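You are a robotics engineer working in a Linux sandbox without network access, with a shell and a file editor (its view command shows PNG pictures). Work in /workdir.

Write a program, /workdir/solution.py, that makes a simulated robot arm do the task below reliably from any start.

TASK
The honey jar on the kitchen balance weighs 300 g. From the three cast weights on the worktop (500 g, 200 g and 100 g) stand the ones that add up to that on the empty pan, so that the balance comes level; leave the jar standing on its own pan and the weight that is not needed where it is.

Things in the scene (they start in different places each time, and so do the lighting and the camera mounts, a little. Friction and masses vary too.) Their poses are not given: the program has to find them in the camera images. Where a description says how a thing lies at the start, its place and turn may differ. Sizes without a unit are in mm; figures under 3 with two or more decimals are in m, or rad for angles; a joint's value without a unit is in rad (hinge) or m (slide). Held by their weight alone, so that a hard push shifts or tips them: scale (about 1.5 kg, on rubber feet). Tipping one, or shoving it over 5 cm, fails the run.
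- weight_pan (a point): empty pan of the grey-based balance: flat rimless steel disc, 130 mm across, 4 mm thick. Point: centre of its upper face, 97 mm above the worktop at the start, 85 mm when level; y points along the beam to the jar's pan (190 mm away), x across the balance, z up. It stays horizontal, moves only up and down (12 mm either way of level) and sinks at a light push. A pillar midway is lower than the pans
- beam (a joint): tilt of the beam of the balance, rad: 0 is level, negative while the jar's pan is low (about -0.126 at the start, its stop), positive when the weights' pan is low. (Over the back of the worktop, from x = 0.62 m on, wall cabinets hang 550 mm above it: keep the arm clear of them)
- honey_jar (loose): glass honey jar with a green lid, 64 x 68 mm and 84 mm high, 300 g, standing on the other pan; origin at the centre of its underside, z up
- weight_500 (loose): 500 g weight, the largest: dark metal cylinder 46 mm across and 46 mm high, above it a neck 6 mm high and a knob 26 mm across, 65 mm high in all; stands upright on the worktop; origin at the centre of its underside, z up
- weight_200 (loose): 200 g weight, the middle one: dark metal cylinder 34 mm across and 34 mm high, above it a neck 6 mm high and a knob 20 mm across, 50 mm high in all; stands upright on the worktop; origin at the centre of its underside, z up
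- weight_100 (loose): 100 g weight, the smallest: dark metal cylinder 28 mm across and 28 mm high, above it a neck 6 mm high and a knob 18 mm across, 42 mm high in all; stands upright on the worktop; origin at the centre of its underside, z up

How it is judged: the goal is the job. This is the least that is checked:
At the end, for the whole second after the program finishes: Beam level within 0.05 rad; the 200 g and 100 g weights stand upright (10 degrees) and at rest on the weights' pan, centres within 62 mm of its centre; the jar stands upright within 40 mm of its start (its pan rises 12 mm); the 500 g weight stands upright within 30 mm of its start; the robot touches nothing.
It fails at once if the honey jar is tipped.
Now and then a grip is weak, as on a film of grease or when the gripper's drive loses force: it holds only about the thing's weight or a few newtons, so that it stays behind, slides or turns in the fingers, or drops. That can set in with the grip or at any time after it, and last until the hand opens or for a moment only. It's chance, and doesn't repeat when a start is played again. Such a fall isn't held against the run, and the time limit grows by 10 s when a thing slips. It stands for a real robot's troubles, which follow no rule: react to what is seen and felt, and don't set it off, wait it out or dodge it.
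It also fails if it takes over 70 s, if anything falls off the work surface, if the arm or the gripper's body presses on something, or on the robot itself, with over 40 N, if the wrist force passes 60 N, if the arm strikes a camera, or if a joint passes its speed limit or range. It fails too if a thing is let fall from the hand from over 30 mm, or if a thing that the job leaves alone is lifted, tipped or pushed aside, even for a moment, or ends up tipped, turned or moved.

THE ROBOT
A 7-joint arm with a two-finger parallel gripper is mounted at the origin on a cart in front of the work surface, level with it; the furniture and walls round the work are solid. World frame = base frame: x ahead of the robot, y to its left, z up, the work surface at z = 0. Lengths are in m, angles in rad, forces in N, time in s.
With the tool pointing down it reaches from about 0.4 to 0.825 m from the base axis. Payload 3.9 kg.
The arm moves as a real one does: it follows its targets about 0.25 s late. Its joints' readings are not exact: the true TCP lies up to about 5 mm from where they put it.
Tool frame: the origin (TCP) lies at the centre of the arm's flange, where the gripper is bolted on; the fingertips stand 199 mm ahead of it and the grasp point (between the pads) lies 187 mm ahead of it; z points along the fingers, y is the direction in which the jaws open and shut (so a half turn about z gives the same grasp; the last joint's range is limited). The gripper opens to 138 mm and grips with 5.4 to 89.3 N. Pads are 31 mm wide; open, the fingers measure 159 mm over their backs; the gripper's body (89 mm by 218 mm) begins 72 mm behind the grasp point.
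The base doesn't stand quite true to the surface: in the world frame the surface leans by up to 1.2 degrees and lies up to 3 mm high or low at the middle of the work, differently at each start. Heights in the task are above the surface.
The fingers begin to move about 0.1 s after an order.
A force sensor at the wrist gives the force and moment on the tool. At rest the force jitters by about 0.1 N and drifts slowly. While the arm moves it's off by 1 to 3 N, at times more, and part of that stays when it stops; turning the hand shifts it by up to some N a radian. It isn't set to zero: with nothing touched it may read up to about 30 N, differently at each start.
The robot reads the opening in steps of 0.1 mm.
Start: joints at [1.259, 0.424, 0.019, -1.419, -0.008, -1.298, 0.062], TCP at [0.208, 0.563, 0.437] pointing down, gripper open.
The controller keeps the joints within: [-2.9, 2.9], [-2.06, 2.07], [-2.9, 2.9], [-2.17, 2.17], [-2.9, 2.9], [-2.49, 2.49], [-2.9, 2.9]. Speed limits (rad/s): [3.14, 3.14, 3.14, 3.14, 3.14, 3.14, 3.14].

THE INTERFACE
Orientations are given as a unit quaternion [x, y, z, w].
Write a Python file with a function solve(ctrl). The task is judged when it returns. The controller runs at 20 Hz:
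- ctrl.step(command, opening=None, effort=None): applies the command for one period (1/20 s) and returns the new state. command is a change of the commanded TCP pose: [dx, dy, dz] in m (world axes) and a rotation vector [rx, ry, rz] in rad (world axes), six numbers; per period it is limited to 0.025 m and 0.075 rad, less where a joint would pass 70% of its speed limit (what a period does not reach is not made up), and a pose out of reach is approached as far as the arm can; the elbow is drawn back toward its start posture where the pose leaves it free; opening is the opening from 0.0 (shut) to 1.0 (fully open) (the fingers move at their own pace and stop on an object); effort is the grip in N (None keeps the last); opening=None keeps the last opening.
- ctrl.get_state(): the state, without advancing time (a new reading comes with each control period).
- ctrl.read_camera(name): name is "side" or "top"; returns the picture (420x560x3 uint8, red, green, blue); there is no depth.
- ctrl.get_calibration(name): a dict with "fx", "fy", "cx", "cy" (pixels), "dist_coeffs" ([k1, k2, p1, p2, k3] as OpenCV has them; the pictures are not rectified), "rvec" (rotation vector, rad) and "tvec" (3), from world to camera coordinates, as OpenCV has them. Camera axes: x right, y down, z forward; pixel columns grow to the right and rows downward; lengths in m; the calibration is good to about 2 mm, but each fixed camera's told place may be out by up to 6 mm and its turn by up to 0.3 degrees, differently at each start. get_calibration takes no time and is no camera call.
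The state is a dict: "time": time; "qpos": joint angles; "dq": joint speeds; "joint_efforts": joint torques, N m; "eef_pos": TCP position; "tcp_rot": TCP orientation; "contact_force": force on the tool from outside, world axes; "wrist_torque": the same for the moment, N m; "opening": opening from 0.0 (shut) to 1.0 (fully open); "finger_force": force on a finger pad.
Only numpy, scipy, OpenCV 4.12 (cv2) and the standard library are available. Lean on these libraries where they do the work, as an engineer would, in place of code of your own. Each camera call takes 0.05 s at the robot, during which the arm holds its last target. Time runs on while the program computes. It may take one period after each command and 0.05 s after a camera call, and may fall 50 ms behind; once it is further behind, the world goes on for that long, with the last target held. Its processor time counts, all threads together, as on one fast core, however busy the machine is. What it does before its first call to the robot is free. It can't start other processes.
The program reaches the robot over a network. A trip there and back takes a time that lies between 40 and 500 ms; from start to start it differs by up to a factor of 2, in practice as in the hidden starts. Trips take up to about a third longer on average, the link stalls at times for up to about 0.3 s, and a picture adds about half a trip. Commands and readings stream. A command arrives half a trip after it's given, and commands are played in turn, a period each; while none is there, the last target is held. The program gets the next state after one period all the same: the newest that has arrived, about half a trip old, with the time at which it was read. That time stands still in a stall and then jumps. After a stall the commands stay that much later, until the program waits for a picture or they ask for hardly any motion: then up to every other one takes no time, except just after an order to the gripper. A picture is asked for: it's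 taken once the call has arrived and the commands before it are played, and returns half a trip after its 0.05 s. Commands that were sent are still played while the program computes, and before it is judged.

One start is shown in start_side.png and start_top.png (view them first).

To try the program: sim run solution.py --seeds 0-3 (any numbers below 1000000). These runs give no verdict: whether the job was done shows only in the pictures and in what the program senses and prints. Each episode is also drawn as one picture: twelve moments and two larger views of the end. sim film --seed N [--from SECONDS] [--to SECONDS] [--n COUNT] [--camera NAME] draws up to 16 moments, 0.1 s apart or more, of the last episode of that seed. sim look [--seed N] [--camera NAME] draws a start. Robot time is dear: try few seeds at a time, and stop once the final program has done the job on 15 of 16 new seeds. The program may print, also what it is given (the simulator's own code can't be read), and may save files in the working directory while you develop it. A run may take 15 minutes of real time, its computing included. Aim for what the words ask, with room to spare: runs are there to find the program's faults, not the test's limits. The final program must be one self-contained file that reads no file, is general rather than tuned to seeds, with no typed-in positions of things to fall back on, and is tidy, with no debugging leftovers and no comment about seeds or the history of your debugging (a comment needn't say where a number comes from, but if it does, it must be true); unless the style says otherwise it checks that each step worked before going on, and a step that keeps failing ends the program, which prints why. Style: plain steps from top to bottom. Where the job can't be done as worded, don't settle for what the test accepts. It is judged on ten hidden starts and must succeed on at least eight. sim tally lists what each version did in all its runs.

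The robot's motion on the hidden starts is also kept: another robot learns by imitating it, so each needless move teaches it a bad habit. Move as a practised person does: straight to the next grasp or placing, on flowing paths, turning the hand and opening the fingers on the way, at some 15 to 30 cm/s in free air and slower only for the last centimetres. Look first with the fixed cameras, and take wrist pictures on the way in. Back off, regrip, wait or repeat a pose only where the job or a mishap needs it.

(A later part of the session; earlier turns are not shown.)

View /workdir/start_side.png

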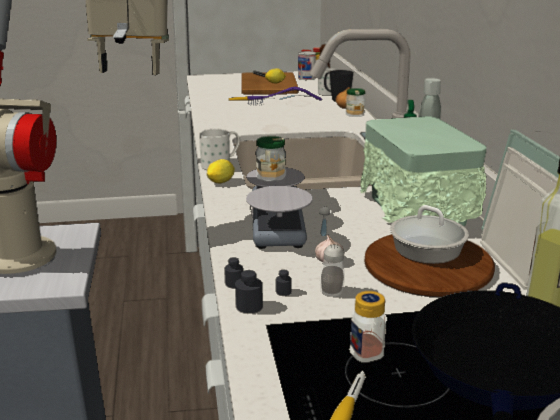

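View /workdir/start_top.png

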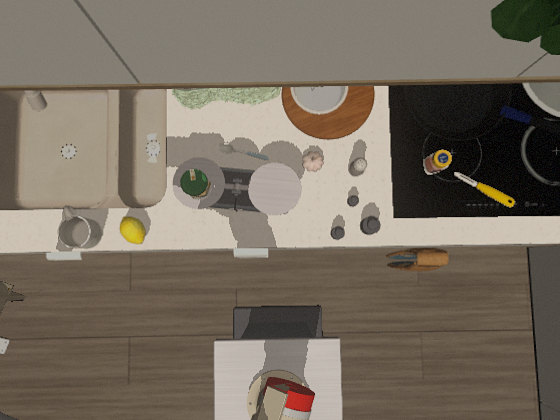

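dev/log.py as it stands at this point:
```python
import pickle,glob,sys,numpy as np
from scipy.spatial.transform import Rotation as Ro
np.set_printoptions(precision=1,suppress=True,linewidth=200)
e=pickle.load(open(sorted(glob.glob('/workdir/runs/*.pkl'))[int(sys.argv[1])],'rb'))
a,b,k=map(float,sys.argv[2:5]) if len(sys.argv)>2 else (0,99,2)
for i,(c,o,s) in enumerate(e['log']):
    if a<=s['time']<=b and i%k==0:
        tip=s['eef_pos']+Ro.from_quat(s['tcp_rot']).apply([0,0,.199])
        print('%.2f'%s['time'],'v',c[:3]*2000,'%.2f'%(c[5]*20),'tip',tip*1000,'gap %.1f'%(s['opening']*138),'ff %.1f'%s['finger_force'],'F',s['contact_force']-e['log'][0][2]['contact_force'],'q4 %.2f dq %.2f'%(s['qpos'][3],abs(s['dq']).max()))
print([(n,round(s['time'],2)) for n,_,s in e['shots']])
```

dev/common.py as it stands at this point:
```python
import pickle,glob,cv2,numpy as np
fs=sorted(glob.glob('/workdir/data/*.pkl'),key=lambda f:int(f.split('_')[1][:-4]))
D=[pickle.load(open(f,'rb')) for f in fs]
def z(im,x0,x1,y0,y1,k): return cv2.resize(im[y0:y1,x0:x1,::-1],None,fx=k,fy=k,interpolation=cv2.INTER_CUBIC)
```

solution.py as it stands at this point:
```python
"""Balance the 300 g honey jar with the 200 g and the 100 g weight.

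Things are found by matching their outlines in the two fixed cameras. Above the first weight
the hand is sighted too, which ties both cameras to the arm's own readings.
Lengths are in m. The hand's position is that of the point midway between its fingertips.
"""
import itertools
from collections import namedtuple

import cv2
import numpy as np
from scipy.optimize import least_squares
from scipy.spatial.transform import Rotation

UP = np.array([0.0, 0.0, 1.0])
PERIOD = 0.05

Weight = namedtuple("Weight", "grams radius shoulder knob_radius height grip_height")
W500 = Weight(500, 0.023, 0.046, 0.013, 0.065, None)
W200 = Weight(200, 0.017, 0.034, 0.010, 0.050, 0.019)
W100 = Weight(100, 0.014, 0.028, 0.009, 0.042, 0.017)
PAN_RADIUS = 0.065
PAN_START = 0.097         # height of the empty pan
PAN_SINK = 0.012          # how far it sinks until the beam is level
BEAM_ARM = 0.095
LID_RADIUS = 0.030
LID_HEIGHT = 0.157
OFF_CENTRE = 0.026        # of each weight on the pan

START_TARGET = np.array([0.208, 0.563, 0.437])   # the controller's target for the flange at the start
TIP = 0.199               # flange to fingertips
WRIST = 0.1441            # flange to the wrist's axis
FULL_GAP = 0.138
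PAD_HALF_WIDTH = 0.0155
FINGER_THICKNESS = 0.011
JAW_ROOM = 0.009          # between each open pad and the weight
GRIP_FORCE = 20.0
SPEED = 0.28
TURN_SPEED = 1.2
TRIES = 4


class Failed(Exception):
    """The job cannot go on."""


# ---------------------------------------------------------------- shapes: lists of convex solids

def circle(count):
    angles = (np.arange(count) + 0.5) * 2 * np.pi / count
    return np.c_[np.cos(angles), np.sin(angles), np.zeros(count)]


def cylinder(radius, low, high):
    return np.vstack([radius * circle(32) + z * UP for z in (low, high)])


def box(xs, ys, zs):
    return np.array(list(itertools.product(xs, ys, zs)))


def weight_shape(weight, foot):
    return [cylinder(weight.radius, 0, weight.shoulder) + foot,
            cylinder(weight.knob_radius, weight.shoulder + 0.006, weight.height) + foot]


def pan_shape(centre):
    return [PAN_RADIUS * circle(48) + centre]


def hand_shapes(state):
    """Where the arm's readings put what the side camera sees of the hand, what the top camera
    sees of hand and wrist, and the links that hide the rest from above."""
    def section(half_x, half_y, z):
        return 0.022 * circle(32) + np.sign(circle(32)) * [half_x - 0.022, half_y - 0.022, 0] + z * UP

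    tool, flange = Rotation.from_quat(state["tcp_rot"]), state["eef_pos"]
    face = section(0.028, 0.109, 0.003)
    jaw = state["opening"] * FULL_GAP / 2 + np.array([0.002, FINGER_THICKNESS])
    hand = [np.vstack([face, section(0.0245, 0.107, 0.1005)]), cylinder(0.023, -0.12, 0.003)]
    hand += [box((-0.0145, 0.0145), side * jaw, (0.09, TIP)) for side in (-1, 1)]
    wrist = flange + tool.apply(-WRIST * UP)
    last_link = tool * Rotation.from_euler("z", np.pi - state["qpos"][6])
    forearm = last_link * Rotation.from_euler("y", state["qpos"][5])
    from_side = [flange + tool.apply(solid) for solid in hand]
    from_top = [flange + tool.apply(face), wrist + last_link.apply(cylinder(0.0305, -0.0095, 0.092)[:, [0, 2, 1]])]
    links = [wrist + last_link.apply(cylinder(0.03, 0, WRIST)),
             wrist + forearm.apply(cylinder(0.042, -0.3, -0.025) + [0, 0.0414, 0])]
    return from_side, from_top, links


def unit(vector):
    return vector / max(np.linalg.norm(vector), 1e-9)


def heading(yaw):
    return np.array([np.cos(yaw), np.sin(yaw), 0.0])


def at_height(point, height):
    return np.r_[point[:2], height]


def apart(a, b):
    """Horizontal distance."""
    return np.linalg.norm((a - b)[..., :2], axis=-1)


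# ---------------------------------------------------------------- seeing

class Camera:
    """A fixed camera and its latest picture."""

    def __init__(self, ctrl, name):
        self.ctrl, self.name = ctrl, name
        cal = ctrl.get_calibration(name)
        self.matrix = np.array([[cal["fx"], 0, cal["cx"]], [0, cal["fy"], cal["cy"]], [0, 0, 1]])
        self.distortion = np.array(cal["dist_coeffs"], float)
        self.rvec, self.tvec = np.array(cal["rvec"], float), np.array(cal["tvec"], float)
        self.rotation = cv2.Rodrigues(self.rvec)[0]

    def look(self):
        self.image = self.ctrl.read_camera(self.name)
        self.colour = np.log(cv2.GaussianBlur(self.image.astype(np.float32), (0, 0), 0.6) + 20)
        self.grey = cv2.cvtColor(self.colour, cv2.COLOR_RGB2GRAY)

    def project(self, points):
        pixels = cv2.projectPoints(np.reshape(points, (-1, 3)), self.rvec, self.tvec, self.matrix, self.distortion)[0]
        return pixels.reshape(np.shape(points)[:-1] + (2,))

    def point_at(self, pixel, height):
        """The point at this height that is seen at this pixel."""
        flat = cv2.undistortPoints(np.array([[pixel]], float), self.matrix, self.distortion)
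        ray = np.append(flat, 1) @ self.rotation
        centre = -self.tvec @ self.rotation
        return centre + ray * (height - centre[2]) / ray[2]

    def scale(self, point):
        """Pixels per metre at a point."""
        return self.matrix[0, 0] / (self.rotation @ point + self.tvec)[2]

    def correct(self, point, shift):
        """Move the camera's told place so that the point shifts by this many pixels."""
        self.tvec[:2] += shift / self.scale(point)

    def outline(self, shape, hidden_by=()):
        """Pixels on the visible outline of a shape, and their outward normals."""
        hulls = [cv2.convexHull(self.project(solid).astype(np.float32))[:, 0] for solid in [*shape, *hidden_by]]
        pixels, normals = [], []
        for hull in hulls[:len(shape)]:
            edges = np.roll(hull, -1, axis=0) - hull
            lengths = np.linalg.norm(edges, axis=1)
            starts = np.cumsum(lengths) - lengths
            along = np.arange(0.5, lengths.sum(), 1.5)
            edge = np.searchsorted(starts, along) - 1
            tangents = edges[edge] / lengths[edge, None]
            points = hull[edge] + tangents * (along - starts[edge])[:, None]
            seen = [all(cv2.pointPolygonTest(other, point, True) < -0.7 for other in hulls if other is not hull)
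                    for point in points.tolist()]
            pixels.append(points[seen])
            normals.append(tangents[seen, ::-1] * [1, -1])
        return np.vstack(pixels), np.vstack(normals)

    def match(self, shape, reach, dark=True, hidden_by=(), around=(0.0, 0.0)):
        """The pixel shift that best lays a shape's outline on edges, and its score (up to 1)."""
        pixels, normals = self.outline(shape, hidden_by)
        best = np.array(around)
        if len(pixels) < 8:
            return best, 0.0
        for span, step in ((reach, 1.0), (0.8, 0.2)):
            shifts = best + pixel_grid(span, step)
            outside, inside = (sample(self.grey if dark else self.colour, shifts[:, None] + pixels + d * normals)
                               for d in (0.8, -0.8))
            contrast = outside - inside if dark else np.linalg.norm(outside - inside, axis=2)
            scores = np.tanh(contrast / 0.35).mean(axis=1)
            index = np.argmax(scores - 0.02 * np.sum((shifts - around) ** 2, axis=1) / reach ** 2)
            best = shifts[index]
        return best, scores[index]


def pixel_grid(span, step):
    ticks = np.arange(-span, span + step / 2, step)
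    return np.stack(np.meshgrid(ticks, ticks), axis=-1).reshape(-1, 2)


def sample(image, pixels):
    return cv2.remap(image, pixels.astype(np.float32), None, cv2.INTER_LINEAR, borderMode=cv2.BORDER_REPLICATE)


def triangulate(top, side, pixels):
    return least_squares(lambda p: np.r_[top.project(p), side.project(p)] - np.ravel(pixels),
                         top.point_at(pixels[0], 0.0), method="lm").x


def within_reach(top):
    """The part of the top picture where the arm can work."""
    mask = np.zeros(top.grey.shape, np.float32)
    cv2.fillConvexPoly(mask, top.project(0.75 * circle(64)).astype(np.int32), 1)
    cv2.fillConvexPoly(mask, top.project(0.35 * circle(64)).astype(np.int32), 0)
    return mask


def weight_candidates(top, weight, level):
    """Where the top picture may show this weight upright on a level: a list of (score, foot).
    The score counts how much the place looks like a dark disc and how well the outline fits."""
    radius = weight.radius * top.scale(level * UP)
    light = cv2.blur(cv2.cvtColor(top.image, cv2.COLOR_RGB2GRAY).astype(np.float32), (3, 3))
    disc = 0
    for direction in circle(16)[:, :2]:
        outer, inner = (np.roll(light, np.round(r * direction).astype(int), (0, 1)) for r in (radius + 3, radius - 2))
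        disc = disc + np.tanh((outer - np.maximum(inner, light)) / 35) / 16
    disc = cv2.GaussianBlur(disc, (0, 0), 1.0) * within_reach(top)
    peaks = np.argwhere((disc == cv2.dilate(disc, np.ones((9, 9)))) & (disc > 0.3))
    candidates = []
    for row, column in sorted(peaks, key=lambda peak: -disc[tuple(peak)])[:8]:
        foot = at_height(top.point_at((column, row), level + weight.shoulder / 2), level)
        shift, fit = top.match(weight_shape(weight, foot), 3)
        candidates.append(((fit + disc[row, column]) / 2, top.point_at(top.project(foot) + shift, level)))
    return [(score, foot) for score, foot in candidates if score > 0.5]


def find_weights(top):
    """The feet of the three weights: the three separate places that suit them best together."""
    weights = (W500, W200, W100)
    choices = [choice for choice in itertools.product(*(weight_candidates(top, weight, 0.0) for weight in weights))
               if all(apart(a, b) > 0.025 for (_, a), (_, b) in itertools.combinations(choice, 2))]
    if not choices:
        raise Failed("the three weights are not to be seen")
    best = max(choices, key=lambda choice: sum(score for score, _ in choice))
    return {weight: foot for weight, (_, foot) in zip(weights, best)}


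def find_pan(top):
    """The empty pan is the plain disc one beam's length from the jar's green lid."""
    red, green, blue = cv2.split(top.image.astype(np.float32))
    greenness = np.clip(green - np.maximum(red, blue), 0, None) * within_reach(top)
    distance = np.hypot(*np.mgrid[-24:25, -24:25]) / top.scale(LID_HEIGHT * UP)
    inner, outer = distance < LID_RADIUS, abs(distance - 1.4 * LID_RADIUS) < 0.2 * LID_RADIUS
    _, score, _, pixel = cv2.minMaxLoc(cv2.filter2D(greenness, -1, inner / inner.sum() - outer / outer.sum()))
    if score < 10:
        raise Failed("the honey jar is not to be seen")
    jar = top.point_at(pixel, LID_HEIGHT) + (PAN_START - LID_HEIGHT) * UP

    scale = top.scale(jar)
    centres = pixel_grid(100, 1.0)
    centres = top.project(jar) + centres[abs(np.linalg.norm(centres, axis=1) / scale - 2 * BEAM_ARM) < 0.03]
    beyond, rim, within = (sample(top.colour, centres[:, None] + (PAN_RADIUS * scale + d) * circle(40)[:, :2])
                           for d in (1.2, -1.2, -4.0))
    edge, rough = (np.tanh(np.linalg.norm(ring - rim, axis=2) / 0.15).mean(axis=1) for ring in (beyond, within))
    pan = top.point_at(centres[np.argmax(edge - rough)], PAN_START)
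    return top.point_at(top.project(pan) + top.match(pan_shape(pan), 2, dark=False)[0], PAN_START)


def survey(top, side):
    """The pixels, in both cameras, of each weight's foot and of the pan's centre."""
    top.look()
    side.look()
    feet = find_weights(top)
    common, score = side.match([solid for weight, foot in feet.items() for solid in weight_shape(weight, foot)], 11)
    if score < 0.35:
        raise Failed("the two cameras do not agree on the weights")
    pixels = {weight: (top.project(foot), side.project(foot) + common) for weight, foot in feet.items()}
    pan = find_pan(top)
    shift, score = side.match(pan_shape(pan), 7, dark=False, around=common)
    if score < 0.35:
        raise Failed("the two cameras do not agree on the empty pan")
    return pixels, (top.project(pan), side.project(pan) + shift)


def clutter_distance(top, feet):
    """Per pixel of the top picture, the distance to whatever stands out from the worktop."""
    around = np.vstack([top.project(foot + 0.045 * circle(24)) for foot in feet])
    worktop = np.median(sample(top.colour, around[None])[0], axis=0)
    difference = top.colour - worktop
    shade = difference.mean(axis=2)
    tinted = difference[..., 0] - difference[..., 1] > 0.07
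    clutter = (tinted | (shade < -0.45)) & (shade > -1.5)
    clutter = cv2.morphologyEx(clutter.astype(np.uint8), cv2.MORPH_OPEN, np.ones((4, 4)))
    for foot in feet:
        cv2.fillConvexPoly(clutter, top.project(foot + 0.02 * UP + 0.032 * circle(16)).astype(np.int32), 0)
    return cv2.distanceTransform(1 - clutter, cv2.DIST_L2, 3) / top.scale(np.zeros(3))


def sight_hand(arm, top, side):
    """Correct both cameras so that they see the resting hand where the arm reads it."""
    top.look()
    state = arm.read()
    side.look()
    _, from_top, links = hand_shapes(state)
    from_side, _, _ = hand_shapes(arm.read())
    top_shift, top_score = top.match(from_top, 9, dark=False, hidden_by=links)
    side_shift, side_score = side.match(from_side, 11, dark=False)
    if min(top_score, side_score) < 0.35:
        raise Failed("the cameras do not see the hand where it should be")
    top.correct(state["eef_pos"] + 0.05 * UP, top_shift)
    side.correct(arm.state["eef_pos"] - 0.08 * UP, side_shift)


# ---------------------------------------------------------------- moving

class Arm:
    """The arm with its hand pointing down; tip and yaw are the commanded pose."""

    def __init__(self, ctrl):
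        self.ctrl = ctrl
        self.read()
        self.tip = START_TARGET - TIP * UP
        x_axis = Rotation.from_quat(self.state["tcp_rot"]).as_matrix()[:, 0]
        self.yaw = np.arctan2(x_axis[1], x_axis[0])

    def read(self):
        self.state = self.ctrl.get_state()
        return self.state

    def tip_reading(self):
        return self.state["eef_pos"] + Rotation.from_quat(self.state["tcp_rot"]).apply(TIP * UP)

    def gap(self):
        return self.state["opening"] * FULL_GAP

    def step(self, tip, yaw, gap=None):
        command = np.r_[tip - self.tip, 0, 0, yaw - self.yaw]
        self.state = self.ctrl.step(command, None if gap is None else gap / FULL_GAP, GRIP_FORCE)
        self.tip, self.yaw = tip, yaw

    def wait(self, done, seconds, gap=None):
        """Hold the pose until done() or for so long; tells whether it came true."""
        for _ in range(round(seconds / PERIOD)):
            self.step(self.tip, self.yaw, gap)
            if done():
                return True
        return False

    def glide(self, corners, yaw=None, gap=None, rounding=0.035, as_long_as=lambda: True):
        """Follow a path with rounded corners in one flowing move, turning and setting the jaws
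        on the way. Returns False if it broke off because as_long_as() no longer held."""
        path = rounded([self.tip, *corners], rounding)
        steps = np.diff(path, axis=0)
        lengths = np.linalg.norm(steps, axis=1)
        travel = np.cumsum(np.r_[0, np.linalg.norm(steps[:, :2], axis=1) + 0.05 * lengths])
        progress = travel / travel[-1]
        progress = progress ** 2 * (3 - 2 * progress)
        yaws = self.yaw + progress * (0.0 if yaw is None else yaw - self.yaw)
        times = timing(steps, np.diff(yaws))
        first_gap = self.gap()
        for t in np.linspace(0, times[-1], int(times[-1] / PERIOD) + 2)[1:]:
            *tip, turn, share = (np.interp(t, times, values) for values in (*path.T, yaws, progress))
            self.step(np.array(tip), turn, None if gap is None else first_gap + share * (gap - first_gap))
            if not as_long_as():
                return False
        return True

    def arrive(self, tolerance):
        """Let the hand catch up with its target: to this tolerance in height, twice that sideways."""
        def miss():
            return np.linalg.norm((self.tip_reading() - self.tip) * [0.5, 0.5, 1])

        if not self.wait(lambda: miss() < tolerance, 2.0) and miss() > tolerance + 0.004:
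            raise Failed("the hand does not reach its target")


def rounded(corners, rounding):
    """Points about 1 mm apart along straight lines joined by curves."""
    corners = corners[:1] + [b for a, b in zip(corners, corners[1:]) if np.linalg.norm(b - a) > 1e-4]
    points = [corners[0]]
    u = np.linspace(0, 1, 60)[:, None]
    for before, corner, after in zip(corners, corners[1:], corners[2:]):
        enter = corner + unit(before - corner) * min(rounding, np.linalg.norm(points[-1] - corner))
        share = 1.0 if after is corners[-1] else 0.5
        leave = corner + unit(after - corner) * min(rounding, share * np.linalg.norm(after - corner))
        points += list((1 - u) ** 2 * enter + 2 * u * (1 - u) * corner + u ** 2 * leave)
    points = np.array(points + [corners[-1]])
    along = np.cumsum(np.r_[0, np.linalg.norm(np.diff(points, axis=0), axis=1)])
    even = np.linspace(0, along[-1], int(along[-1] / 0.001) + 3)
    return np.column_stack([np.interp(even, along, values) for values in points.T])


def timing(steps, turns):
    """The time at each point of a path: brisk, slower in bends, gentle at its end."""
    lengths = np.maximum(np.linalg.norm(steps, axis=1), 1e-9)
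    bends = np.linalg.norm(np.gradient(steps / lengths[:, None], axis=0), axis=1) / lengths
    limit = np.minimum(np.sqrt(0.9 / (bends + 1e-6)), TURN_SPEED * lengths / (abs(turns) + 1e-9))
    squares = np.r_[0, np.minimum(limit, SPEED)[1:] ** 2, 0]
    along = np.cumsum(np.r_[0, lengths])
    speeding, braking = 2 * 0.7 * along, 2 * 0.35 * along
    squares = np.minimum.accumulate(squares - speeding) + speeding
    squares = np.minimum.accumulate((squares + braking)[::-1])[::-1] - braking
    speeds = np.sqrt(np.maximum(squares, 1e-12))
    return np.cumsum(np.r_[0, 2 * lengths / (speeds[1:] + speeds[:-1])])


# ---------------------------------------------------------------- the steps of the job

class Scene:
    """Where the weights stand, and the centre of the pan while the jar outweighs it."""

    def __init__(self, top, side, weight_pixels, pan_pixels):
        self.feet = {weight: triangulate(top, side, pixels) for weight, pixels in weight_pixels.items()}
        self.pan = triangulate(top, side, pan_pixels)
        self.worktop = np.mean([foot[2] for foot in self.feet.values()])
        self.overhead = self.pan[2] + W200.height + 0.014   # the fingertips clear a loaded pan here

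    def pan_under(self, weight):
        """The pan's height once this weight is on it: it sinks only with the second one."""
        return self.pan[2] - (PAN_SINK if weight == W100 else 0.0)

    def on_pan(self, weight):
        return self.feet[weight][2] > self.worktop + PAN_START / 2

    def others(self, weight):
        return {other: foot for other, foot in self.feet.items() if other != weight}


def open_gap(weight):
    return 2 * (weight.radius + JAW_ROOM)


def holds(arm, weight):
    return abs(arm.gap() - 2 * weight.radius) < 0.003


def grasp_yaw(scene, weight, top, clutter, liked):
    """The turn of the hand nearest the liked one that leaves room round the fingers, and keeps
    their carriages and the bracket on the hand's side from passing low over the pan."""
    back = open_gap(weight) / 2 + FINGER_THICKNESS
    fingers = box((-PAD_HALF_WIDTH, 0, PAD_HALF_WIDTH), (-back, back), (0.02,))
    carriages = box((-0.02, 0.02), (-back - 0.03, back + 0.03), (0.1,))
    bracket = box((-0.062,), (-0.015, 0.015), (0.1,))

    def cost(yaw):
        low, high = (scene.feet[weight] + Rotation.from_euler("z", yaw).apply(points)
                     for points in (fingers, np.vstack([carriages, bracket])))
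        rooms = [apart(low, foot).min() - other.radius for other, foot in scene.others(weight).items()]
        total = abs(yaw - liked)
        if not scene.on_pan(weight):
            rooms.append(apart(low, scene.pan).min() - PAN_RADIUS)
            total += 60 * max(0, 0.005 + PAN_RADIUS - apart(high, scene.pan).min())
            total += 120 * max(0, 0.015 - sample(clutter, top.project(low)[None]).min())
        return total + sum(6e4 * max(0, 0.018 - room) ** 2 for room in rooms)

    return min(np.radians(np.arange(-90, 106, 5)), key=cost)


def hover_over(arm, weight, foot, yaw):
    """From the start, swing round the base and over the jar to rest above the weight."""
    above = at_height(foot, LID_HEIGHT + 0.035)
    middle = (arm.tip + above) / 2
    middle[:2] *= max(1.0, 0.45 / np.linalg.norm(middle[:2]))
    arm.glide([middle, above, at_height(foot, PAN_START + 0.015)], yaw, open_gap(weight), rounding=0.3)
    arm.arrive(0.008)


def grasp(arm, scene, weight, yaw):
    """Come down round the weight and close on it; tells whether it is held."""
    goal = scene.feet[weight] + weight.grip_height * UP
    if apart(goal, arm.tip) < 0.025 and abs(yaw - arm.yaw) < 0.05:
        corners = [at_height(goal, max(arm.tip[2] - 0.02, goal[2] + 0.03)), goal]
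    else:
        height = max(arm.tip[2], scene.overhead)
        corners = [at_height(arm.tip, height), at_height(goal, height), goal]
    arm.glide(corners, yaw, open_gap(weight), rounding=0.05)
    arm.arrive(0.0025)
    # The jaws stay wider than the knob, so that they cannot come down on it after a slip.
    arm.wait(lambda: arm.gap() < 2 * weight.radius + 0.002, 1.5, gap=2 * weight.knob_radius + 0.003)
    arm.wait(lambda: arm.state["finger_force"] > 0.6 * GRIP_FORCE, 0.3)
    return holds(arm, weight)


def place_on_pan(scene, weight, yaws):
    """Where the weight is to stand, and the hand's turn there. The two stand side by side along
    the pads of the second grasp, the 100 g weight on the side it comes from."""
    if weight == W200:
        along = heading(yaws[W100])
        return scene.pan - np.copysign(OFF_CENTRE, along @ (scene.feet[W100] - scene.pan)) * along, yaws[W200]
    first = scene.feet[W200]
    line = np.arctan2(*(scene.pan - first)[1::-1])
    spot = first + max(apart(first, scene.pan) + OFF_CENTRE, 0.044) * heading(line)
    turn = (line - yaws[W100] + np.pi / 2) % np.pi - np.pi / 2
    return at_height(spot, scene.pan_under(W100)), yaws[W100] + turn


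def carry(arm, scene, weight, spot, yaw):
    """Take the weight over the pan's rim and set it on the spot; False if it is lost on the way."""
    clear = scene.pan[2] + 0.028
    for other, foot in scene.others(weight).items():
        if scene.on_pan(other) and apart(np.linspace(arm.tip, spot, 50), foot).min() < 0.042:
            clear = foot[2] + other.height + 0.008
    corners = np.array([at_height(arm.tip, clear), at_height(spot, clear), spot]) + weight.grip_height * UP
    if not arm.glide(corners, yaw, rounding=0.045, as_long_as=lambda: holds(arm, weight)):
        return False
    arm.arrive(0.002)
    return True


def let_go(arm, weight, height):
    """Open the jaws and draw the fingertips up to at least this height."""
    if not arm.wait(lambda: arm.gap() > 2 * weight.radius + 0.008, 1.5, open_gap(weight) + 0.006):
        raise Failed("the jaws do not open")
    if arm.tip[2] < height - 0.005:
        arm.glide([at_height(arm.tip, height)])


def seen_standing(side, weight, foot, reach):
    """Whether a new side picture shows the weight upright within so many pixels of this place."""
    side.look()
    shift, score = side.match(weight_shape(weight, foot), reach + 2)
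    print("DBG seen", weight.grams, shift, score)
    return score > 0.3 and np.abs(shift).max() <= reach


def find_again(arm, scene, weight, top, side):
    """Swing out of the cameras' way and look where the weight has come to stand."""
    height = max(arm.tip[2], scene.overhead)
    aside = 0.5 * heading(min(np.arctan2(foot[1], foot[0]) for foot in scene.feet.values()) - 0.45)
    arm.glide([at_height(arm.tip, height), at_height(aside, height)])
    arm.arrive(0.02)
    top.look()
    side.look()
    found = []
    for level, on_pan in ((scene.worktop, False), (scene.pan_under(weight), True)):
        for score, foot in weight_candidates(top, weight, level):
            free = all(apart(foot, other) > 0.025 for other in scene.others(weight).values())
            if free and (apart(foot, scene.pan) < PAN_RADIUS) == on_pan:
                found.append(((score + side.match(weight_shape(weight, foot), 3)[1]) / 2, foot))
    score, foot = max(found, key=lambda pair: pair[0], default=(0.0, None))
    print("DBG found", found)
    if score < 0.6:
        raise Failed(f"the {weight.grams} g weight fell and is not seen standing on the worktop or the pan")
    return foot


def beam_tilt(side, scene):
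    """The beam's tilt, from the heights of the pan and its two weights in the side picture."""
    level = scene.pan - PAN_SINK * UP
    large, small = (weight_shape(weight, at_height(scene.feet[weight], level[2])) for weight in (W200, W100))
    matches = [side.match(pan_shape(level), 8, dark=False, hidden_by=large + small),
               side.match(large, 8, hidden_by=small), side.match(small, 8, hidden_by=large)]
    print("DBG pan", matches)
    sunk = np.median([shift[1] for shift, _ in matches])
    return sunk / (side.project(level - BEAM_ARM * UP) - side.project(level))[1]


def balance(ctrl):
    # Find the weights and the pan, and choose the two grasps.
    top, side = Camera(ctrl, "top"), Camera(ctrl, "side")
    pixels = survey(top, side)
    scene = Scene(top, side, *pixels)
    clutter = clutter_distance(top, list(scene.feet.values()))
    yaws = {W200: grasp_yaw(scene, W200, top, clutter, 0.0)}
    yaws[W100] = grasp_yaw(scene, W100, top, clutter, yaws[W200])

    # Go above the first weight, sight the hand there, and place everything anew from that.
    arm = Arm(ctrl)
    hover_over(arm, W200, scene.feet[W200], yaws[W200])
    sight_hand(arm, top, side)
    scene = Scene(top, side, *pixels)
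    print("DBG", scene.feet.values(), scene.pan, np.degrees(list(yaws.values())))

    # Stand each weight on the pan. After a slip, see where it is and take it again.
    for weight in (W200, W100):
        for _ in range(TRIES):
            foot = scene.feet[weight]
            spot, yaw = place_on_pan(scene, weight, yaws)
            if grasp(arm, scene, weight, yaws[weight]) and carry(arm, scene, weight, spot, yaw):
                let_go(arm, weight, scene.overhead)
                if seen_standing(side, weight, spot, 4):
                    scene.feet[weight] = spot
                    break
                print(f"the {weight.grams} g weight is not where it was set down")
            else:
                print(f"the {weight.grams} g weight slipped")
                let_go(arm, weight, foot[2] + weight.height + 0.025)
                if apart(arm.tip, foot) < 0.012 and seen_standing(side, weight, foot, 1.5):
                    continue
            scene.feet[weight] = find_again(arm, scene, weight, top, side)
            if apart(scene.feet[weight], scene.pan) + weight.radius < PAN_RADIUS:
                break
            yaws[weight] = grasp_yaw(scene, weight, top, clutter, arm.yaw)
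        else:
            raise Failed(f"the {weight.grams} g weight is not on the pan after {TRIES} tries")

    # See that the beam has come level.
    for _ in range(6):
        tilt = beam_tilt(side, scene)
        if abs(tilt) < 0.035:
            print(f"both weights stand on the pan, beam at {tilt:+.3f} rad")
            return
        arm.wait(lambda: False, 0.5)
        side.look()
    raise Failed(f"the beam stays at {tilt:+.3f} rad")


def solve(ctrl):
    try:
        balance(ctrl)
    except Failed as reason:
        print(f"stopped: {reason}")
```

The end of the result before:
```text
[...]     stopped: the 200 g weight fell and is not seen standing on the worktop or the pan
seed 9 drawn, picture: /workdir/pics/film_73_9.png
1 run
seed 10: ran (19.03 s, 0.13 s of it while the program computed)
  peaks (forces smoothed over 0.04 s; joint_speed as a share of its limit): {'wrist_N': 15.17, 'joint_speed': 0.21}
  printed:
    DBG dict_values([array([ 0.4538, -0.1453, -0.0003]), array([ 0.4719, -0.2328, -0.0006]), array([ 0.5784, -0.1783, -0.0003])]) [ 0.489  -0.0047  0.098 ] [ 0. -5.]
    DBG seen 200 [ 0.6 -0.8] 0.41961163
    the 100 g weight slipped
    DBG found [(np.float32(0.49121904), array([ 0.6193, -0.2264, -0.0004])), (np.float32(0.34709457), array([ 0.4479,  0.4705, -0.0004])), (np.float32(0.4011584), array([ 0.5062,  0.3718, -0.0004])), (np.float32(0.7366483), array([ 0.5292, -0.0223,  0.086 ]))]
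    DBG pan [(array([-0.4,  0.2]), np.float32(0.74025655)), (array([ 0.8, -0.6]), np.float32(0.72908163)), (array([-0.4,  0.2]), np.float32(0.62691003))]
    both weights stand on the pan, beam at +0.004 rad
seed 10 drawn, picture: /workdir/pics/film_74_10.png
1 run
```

```bash
cd /workdir; python3 dev/log.py -2 6.2 9 1; sim film --seed 9 --from 6.8 --to 8.4 --n 16 --camera side; python3 - <<'E'
import sys;sys.path.insert(0,'dev')
from common import *
A=[]
for f in sorted(glob.glob('/workdir/runs/*.pkl'))[-2:]:
    e=pickle.load(open(f,'rb')); A.append(np.hstack([z(e['shots'][-2][1],200,440,110,270,3.5),z(e['shots'][-1][1],130,410,150,350,2.8)]))
cv2.imwrite('pics/a.png',np.vstack(A))
E
```

View /workdir/pics/a.png

```text
6.21 v [0. 0. 0.] 0.00 tip [ 501.3 -199.4   18.6] gap 52.0 ff 0.0 F [-0.3  0.  -0.2] q4 -1.81 dq 0.05
6.26 v [0. 0. 0.] 0.00 tip [ 501.2 -199.4   18.2] gap 52.0 ff 0.0 F [-0.  -0.2 -0.1] q4 -1.81 dq 0.05
6.31 v [0. 0. 0.] 0.00 tip [ 501.1 -199.4   17.9] gap 52.0 ff 0.0 F [-0.3 -0.4 -0. ] q4 -1.81 dq 0.05
6.36 v [0. 0. 0.] 0.00 tip [ 501.  -199.4   17.5] gap 46.1 ff 0.0 F [-0.4 -0.3 -0.3] q4 -1.81 dq 0.05
6.41 v [0. 0. 0.] 0.00 tip [ 500.9 -199.5   17.2] gap 35.2 ff 2.7 F [-0.7  1.6 -0.3] q4 -1.81 dq 0.16
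6.46 v [0. 0. 0.] 0.00 tip [ 500.9 -199.6   17.2] gap 33.6 ff 20.0 F [-0.2 -0.2  2.4] q4 -1.81 dq 0.05
6.51 v [0.  0.  1.8] 0.00 tip [ 500.9 -199.6   17.2] gap 33.6 ff 20.0 F [0.1 0.1 4.9] q4 -1.81 dq 0.04
6.56 v [0.  0.  4.9] 0.00 tip [ 500.9 -199.6   17.1] gap 33.6 ff 20.0 F [-0.   0.3  7. ] q4 -1.81 dq 0.04
6.61 v [0.  0.  8.3] 0.00 tip [ 500.9 -199.6   17.1] gap 33.6 ff 20.0 F [-0.   0.4  9.1] q4 -1.81 dq 0.04
6.65 v [ 0.   0.  11.6] 0.00 tip [ 500.8 -199.6   17.1] gap 33.6 ff 20.0 F [-0.1  0.7 10.6] q4 -1.81 dq 0.04
6.71 v [ 0.   0.  14.9] 0.00 tip [ 500.8 -199.6   17.1] gap 33.6 ff 20.0 F [ 0.2  0.7 12.2] q4 -1.81 dq 0.04
6.76 v [ 0.   0.  18.3] 0.00 tip [ 500.8 -199.6   17.1] gap 33.6 ff 20.0 F [0.2 0.2 7.8] q4 -1.81 dq 0.04
6.81 v [ 0.   0.  21.6] 0.00 tip [ 500.9 -199.6   17.2] gap 33.6 ff 20.0 F [-0.1 -0.3  0. ] q4 -1.81 dq 0.04
6.85 v [ 0.   0.  24.8] 0.00 tip [ 500.8 -199.6   17.7] gap 33.6 ff 20.0 F [ 0.6 -0.8 -4.5] q4 -1.81 dq 0.10
6.91 v [ 0.   0.  24.5] 0.00 tip [ 499.  -198.9   21.3] gap 33.6 ff 20.0 F [ 0.3 -0.4 -3.1] q4 -1.81 dq 0.24
6.96 v [ 0.   0.  22.9] 0.00 tip [ 496.8 -198.2   26.1] gap 33.6 ff 20.0 F [-0.4 -0.7 -2.5] q4 -1.81 dq 0.26
7.00 v [ 0.3  0.7 21.2] 0.00 tip [ 494.8 -197.6   31.2] gap 33.6 ff 20.0 F [-2.1 -0.1 -3.5] q4 -1.81 dq 0.42
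7.06 v [ 1.2  3.3 19.2] 0.00 tip [ 492.6 -196.6   41. ] gap 33.6 ff 20.0 F [-2.   0.8 -1.6] q4 -1.80 dq 0.39
7.10 v [ 2.3  6.2 16.7] 0.00 tip [ 492.9 -196.7   48.8] gap 33.6 ff 20.0 F [-0.7 -0.4 -3.7] q4 -1.80 dq 0.39
7.16 v [ 3.4  9.1 13.8] 0.00 tip [ 494.3 -197.5   60.8] gap 33.6 ff 20.0 F [ 0.2 -1.6 -2.6] q4 -1.79 dq 0.39
7.21 v [ 4.5 12.  10.7] 0.00 tip [ 495.6 -198.2   71.4] gap 33.6 ff 20.0 F [ 0.4 -1.1 -1.8] q4 -1.78 dq 0.38
7.26 v [ 5.6 15.1  7.8] 0.00 tip [ 496.7 -198.8   81.8] gap 33.6 ff 20.0 F [-0.3 -1.4 -2.8] q4 -1.77 dq 0.45
7.31 v [ 6.9 18.5  4.6] 0.00 tip [ 496.9 -198.5   91.9] gap 33.6 ff 20.0 F [-1.1 -2.2 -1.6] q4 -1.76 dq 0.44
7.36 v [ 8.2 22.   1.4] 0.00 tip [ 497.4 -196.8  101.1] gap 33.6 ff 20.0 F [-0.7 -2.5 -1.4] q4 -1.75 dq 0.39
7.41 v [ 9.3 25.   0. ] 0.00 tip [ 498.6 -194.1  109.7] gap 36.3 ff 0.0 F [-1.  -1.   0.6] q4 -1.74 dq 0.33
7.45 v [ 9.5 25.6  0. ] 0.00 tip [ 500.1 -191.2  116.1] gap 37.4 ff 0.0 F [-0.7 -1.2  1.8] q4 -1.73 dq 0.29
7.51 v [0. 0. 0.] 0.00 tip [ 502.6 -185.3  123.5] gap 37.8 ff 0.0 F [-1.5 -2.2  0.1] q4 -1.73 dq 0.30
7.56 v [0. 0. 0.] 0.00 tip [ 505.7 -178.4  128.5] gap 37.9 ff 0.0 F [-1.7 -1.2  0.6] q4 -1.72 dq 0.35
7.61 v [0. 0. 0.] 0.00 tip [ 509.2 -170.1  132.1] gap 37.9 ff 0.0 F [-1.2 -0.2  0.6] q4 -1.72 dq 0.40
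7.66 v [0. 0. 0.] 0.00 tip [ 512.8 -160.5  134.4] gap 37.9 ff 0.0 F [-1.1 -1.   1. ] q4 -1.71 dq 0.38
7.70 v [0. 0. 0.] 0.00 tip [ 515.7 -152.5  135.7] gap 42.5 ff 0.0 F [-0.5 -0.1  0.4] q4 -1.71 dq 0.32
7.75 v [-0.  -0.   1.8] 0.00 tip [ 518.8 -143.3  136.8] gap 51.6 ff 0.0 F [-0.7  0.4  0. ] q4 -1.71 dq 0.30
7.81 v [-0.5 -0.5  4.9] 0.00 tip [ 522.1 -133.6  138. ] gap 56.2 ff 0.0 F [ 1.7  5.9 -0.7] q4 -1.71 dq 0.20
7.86 v [-2.1 -2.5  7.7] 0.00 tip [ 523.6 -132.1  138.9] gap 57.3 ff 0.0 F [ 0.9  1.  -1.4] q4 -1.70 dq 0.14
7.91 v [-5.2 -6.   8. ] 0.00 tip [ 523.9 -132.7  139.8] gap 57.7 ff 0.0 F [-0.5 -0.2 -0.5] q4 -1.70 dq 0.10
7.96 v [-8.5 -9.8  6.1] 0.00 tip [ 524.2 -132.8  140.5] gap 57.9 ff 0.0 F [ 0.   0.1 -0.2] q4 -1.70 dq 0.07
8.00 v [-11.3 -13.1   3.8] 0.00 tip [ 524.4 -132.9  141.3] gap 58.0 ff 0.0 F [-0.3 -0.1 -0.8] q4 -1.70 dq 0.05
8.06 v [-13.7 -15.9   1.6] 0.00 tip [ 524.5 -133.1  143.2] gap 58.0 ff 0.0 F [ 0.5 -0.2 -0.7] q4 -1.70 dq 0.08
8.11 v [-16.  -18.5   0.1] 0.00 tip [ 524.2 -133.5  145.5] gap 58.0 ff 0.0 F [-0.5 -0.  -0.6] q4 -1.70 dq 0.09
8.15 v [-17.8 -20.6   0. ] 0.00 tip [ 523.4 -134.1  147.8] gap 58.0 ff 0.0 F [ 0.3  0.3 -0.3] q4 -1.70 dq 0.10
8.21 v [-17.9 -20.8   0. ] 0.00 tip [ 521.6 -135.4  151.3] gap 58.0 ff 0.0 F [ 0.3 -0.2 -0.8] q4 -1.70 dq 0.15
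8.26 v [-17.9 -20.8   0. ] 0.00 tip [ 519.8 -138.1  154.8] gap 58.0 ff 0.0 F [1.4 1.2 0.1] q4 -1.70 dq 0.24
8.31 v [-17.9 -20.8   0. ] 0.00 tip [ 517.6 -144.9  158.1] gap 58.0 ff 0.0 F [ 0.5 -0.6  2.2] q4 -1.70 dq 0.29
8.36 v [-17.9 -20.8   0. ] 0.00 tip [ 513.4 -151.8  159.9] gap 58.0 ff 0.0 F [0.3 0.6 1.7] q4 -1.70 dq 0.34
8.40 v [-17.9 -20.8   0. ] 0.00 tip [ 507.  -157.8  160.3] gap 58.0 ff 0.0 F [-0.2  0.9 -0.9] q4 -1.71 dq 0.38
8.46 v [-17.9 -20.8   0. ] 0.00 tip [ 497.  -168.2  161. ] gap 58.0 ff 0.0 F [-0.7 -0.2 -1.4] q4 -1.72 dq 0.43
8.51 v [-17.9 -20.8   0. ] 0.00 tip [ 488.5 -178.1  161.5] gap 58.0 ff 0.0 F [-1.   0.5  1.1] q4 -1.73 dq 0.46
8.56 v [-17.9 -20.8   0. ] 0.00 tip [ 480.2 -188.3  161.9] gap 58.0 ff 0.0 F [-0.5 -0.2  0.8] q4 -1.74 dq 0.48
8.61 v [-17.9 -20.8   0. ] 0.00 tip [ 471.7 -198.6  162.1] gap 58.0 ff 0.0 F [-1.1  0.2 -0.4] q4 -1.75 dq 0.51
8.66 v [-17.9 -20.8   0. ] 0.00 tip [ 463.  -209.1  162.3] gap 58.0 ff 0.0 F [ 0.5  0.5 -0.5] q4 -1.76 dq 0.51
8.71 v [-17.9 -20.8   0. ] 0.00 tip [ 454.2 -219.5  162.4] gap 58.0 ff 0.0 F [-0.6  0.7  0.2] q4 -1.77 dq 0.53
8.76 v [-17.9 -20.8   0. ] 0.00 tip [ 445.4 -230.   162.5] gap 58.0 ff 0.0 F [-1.1  0.8  0.1] q4 -1.78 dq 0.54
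8.81 v [-17.9 -20.8   0. ] 0.00 tip [ 436.4 -240.6  162.5] gap 58.0 ff 0.0 F [ 0.3 -0.2 -0.3] q4 -1.78 dq 0.56
8.86 v [-17.9 -20.8   0. ] 0.00 tip [ 427.4 -251.2  162.6] gap 58.0 ff 0.0 F [ 1.1 -1.  -0.9] q4 -1.79 dq 0.56
8.91 v [-17.9 -20.7   0. ] 0.00 tip [ 418.3 -262.   162.6] gap 58.0 ff 0.0 F [ 1.6  0.2 -0.2] q4 -1.79 dq 0.57
8.96 v [-17.  -19.7   0. ] 0.00 tip [ 409.2 -272.8  162.6] gap 58.0 ff 0.0 F [-1.1  0.5 -1.7] q4 -1.80 dq 0.57
[('top', 0.14), ('side', 0.33), ('top', 4.62), ('side', 4.81), ('top', 9.96), ('side', 10.15), ('top', 10.32), ('side', 10.52)]
picture: /workdir/pics/part_0_9.png
```

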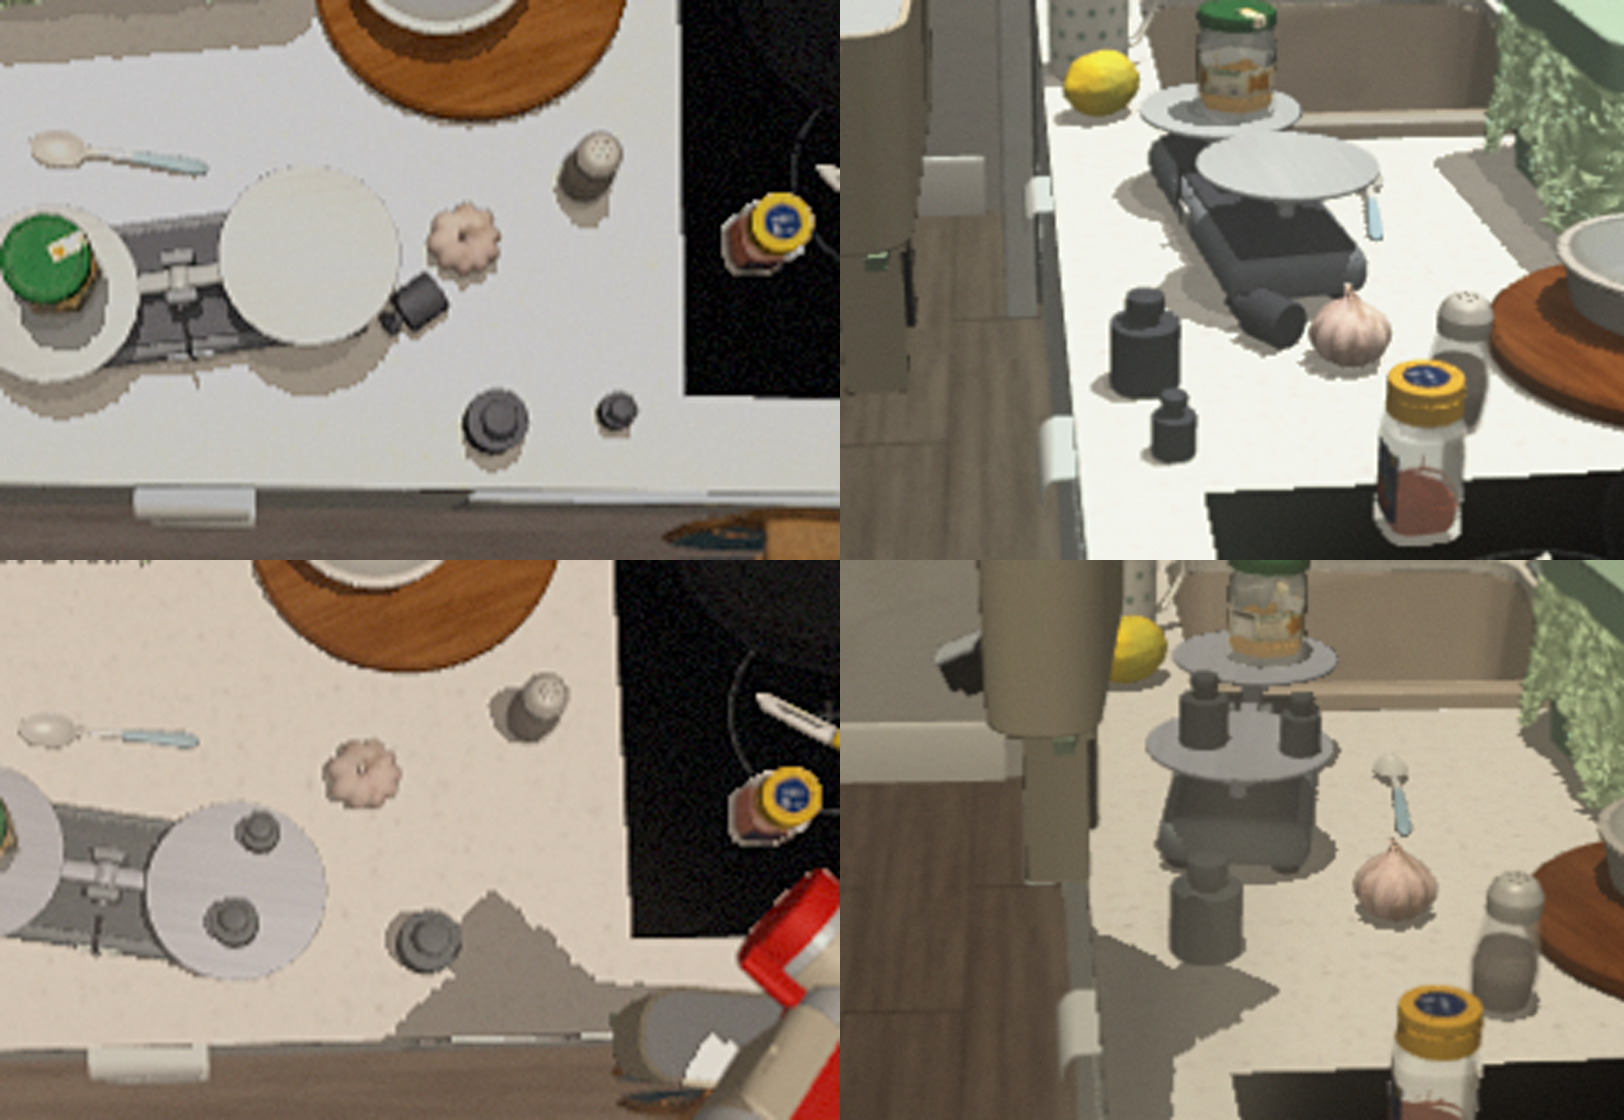

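View /workdir/pics/part_0_9.png

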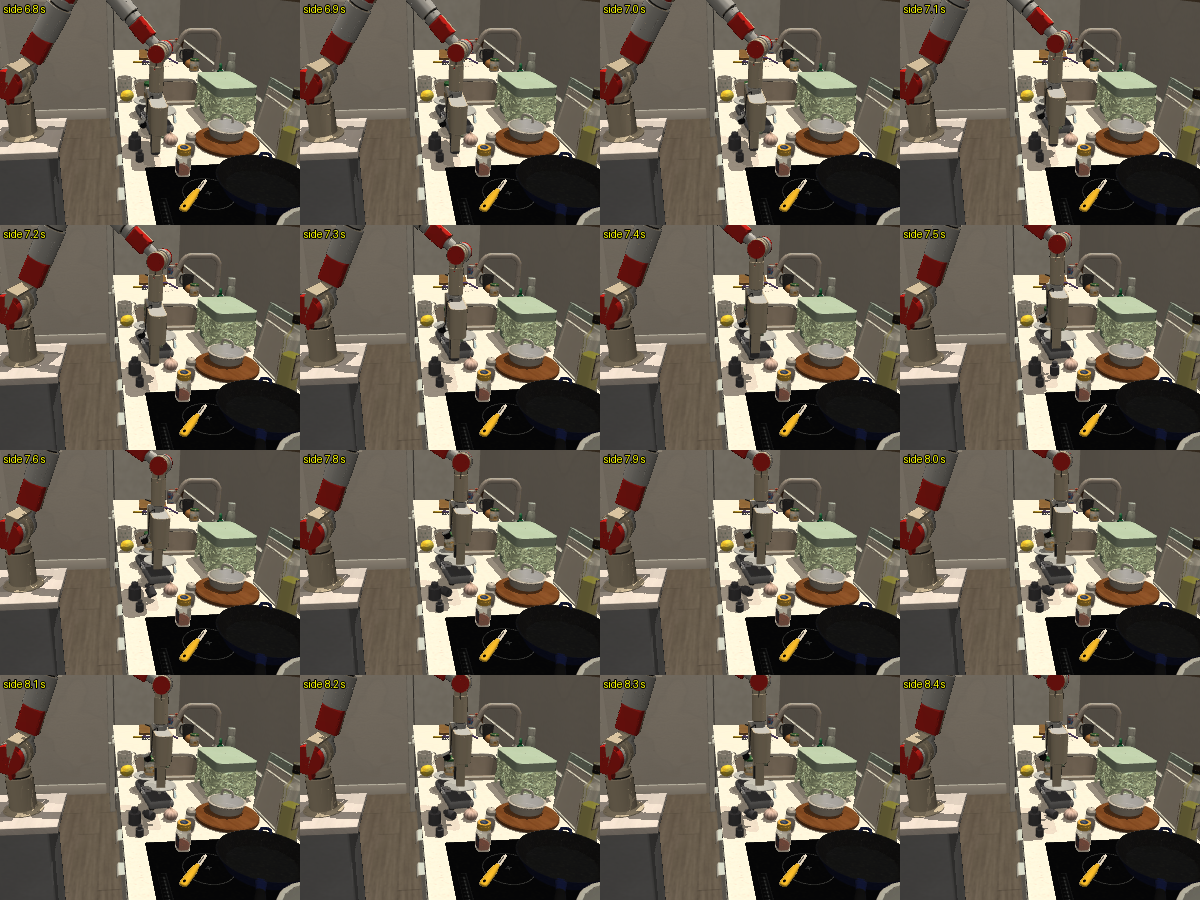

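```bash
cd /workdir; python3 - <<'E'
s=open('solution.py').read()
def rep(a,b):
    global s
    assert s.count(a)==1,a
    s=s.replace(a,b)
rep('''    # The jaws stay wider than the knob, so that they cannot come down on it after a slip.
''','''    # The jaws stay well wider than the knob, so that after a slip they neither knock it nor land on it.
''')
rep("gap=2 * weight.knob_radius + 0.003)","gap=2 * weight.radius - 0.005)")
rep("def seen_standing(side, weight, foot, reach):","def seen_standing(arm, side, weight, foot, reach):")
rep("side.match(weight_shape(weight, foot), reach + 2)","side.match(weight_shape(weight, foot), reach + 2, hidden_by=hand_shapes(arm.read())[0])")
rep("seen_standing(side, weight, spot, 4)","seen_standing(arm, side, weight, spot, 4)")
rep('''                let_go(arm, weight, foot[2] + weight.height + 0.025)
                if apart(arm.tip, foot) < 0.012 and seen_standing(side, weight, foot, 1.5):
''','''                above_it = apart(arm.tip, foot) < 0.012
                let_go(arm, weight, foot[2] + weight.height + 0.025 if above_it else scene.overhead)
                if above_it and seen_standing(arm, side, weight, foot, 1.5):
''')
rep("def find_again(arm, scene, weight, top, side):","def find_again(arm, scene, weight, top, side, clutter):")
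rep("find_again(arm, scene, weight, top, side)\n","find_again(arm, scene, weight, top, side, clutter)\n")
rep('''            if free and (apart''','''            free = free and (on_pan or sample(clutter, top.project(foot)[None, None]).item() > 0)
            if free and (apart''')
rep("if score < 0.6:","if score < 0.58:")
open('solution.py','w').write(s)
E
cat solution.py dev/wrap.py > dev/try.py; sim run dev/try.py --seeds 14,103,110,111,121,126,128,131,135,136 | grep -v -e drawn -e printed | cut -c1-220
```

```text
seed 14: ran (18.06 s, 0.16 s of it while the program computed)
  peaks (forces smoothed over 0.04 s; joint_speed as a share of its limit): {'wrist_N': 11.53, 'joint_speed': 0.22}
    DBG dict_values([array([ 0.5555, -0.2351, -0.0019]), array([ 0.482 , -0.2331, -0.0019]), array([ 0.4565, -0.1095, -0.0027])]) [ 0.5266 -0.0084  0.0928] [ 0. 10.]
    DBG seen 200 [ 0.8 -1.4] 0.79414696
    DBG seen 100 [-0.  -0.6] 0.7299985
    DBG pan [(array([-0.2,  0.2]), np.float32(0.902153)), (array([ 0.8, -0.8]), np.float32(0.83220947)), (array([-0. , -0.6]), np.float32(0.7299985))]
    both weights stand on the pan, beam at -0.014 rad
seed 103: ran (18.42 s, 0.14 s of it while the program computed)
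  peaks (forces smoothed over 0.04 s; joint_speed as a share of its limit): {'wrist_N': 6.29, 'joint_speed': 0.21}
    DBG dict_values([array([ 0.5345, -0.2376, -0.0032]), array([ 0.4422, -0.1646, -0.0036]), array([ 0.4144, -0.2468, -0.0032])]) [0.5294 0.0139 0.0972] [0. 0.]
    DBG seen 200 [ 0.8 -0. ] 0.81078374
    DBG seen 100 [-0.   0.2] 0.851758
    DBG pan [(array([0.8, 1.2]), np.float32(0.8259709)), (array([1.4, 0.8]), np.float32(0.8005333)), (array([-0. ,  0.2]), np.float32(0.851758))]
    both weights stand on the pan, beam at +0.018 rad
seed 110: ran (17.69 s, 0.15 s of it while the program computed)
  peaks (forces smoothed over 0.04 s; joint_speed as a share of its limit): {'wrist_N': 11.79, 'joint_speed': 0.29}
    DBG dict_values([array([ 0.5579, -0.1372, -0.0026]), array([ 0.475 , -0.2297, -0.0024]), array([ 0.4274, -0.1116, -0.0025])]) [0.4731 0.0107 0.093 ] [ 0. 15.]
    DBG seen 200 [ 1.8 -0.8] 0.7503852
    DBG seen 100 [ 0.6 -0. ] 0.6479353
    DBG pan [(array([-0. ,  0.6]), np.float32(0.7979922)), (array([ 1.8, -0.4]), np.float32(0.8146183)), (array([ 0.6, -0. ]), np.float32(0.6479353))]
    both weights stand on the pan, beam at -0.000 rad
seed 111: ran (18.16 s, 0.16 s of it while the program computed)
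  peaks (forces smoothed over 0.04 s; joint_speed as a share of its limit): {'wrist_N': 12.35, 'joint_speed': 0.52}
    DBG dict_values([array([ 0.4465, -0.1597,  0.0019]), array([ 0.4694, -0.2242,  0.0013]), array([ 0.4181, -0.2661,  0.0009])]) [ 0.5093 -0.0288  0.0982] [-45.   0.]
    DBG seen 200 [1.  0.8] 0.81754476
    DBG seen 100 [1.4 0.2] 0.58774215
    DBG pan [(array([0.4, 0.4]), np.float32(0.8359271)), (array([1.2, 1.2]), np.float32(0.8386825)), (array([1.4, 0.4]), np.float32(0.58780634))]
    both weights stand on the pan, beam at +0.009 rad
seed 121: ran (18.58 s, 0.15 s of it while the program computed)
  peaks (forces smoothed over 0.04 s; joint_speed as a share of its limit): {'wrist_N': 7.3, 'joint_speed': 0.21}
    DBG dict_values([array([ 0.4288, -0.1303, -0.0001]), array([ 0.4319, -0.2107, -0.0005]), array([ 0.5   , -0.15  , -0.0002])]) [0.5463 0.0165 0.0989] [0. 0.]
    DBG seen 200 [ 0.4 -0.2] 0.79433876
    DBG seen 100 [0.6 0.4] 0.547844
    DBG pan [(array([0.4, 1.6]), np.float32(0.8077926)), (array([0.6, 0.2]), np.float32(0.75450313)), (array([0.6, 0.4]), np.float32(0.547844))]
    both weights stand on the pan, beam at +0.009 rad
seed 126: ran (18.62 s, 0.12 s of it while the program computed)
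  peaks (forces smoothed over 0.04 s; joint_speed as a share of its limit): {'wrist_N': 7.44, 'joint_speed': 0.2}
    DBG dict_values([array([ 0.5144, -0.249 , -0.0018]), array([ 0.4777, -0.1173, -0.0013]), array([ 0.4364, -0.26  , -0.0019])]) [ 0.4986 -0.0105  0.0909] [55. 55.]
    DBG seen 200 [ 0.2 -1. ] 0.7865168
    DBG seen 100 [ 0.8 -0.8] 0.60776705
    DBG pan [(array([0.2, 0.2]), np.float32(0.76640224)), (array([0.2, 0.6]), np.float32(0.6765893)), (array([ 0.8, -0.8]), np.float32(0.8610904))]
    both weights stand on the pan, beam at +0.005 rad
seed 128: ran (17.67 s, 0.13 s of it while the program computed)
  peaks (forces smoothed over 0.04 s; joint_speed as a share of its limit): {'wrist_N': 8.77, 'joint_speed': 0.22}
    DBG dict_values([array([ 0.4392, -0.1099, -0.0056]), array([ 0.4409, -0.1792, -0.0052]), array([ 0.5216, -0.1357, -0.0055])]) [0.4564 0.0433 0.094 ] [-55. -55.]
    DBG seen 200 [ 0.8 -0. ] 0.803915
    DBG seen 100 [ 1.4 -0.6] 0.6682686
    DBG pan [(array([1.6, 1.2]), np.float32(0.7749423)), (array([ 0.6, -0.2]), np.float32(0.5044973)), (array([ 1.4, -0.6]), np.float32(0.6682686))]
    both weights stand on the pan, beam at -0.005 rad
seed 131: ran (18.26 s, 0.13 s of it while the program computed)
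  peaks (forces smoothed over 0.04 s; joint_speed as a share of its limit): {'wrist_N': 6.98, 'joint_speed': 0.23}
    DBG dict_values([array([ 0.5355, -0.1861, -0.0035]), array([ 0.452 , -0.1936, -0.0035]), array([ 0.4562, -0.2566, -0.0034])]) [0.4678 0.0309 0.0939] [50. 55.]
    DBG seen 200 [0.4 0.4] 0.7978402
    DBG seen 100 [ 0.2 -0.2] 0.5586143
    DBG pan [(array([-0.4,  0.8]), np.float32(0.7359606)), (array([0.4, 0.2]), np.float32(0.621465)), (array([ 0.2, -0.6]), np.float32(0.794147))]
    both weights stand on the pan, beam at +0.005 rad
seed 135: ran (17.87 s, 0.16 s of it while the program computed)
  peaks (forces smoothed over 0.04 s; joint_speed as a share of its limit): {'wrist_N': 10.37, 'joint_speed': 0.21}
    DBG dict_values([array([ 0.532 , -0.1891, -0.0001]), array([ 0.4598, -0.1793, -0.0001]), array([ 0.4752, -0.2509, -0.0007])]) [0.5003 0.0175 0.0926] [0. 0.]
    DBG seen 200 [ 1.4 -0.8] 0.80443573
    DBG seen 100 [ 0.6 -0.8] 0.79996455
    DBG pan [(array([1.2, 0.4]), np.float32(0.7689089)), (array([ 1.8, -0.2]), np.float32(0.70279044)), (array([ 0.6, -0.8]), np.float32(0.79996455))]
    both weights stand on the pan, beam at -0.005 rad
seed 136: ran (17.57 s, 0.13 s of it while the program computed)
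  peaks (forces smoothed over 0.04 s; joint_speed as a share of its limit): {'wrist_N': 11.55, 'joint_speed': 0.2}
    DBG dict_values([array([ 0.4923, -0.1451, -0.0037]), array([ 0.4243, -0.1349, -0.0037]), array([ 0.4541, -0.2384, -0.0033])]) [0.4428 0.0149 0.0961] [0. 0.]
    DBG seen 200 [ 0.4 -0.4] 0.8101162
    DBG seen 100 [-0.2 -0.6] 0.7822777
    DBG pan [(array([-0.2,  1. ]), np.float32(0.87496054)), (array([0.4, 0.2]), np.float32(0.83004993)), (array([-0.2, -0.6]), np.float32(0.7822777))]
    both weights stand on the pan, beam at +0.005 rad
10 run
```

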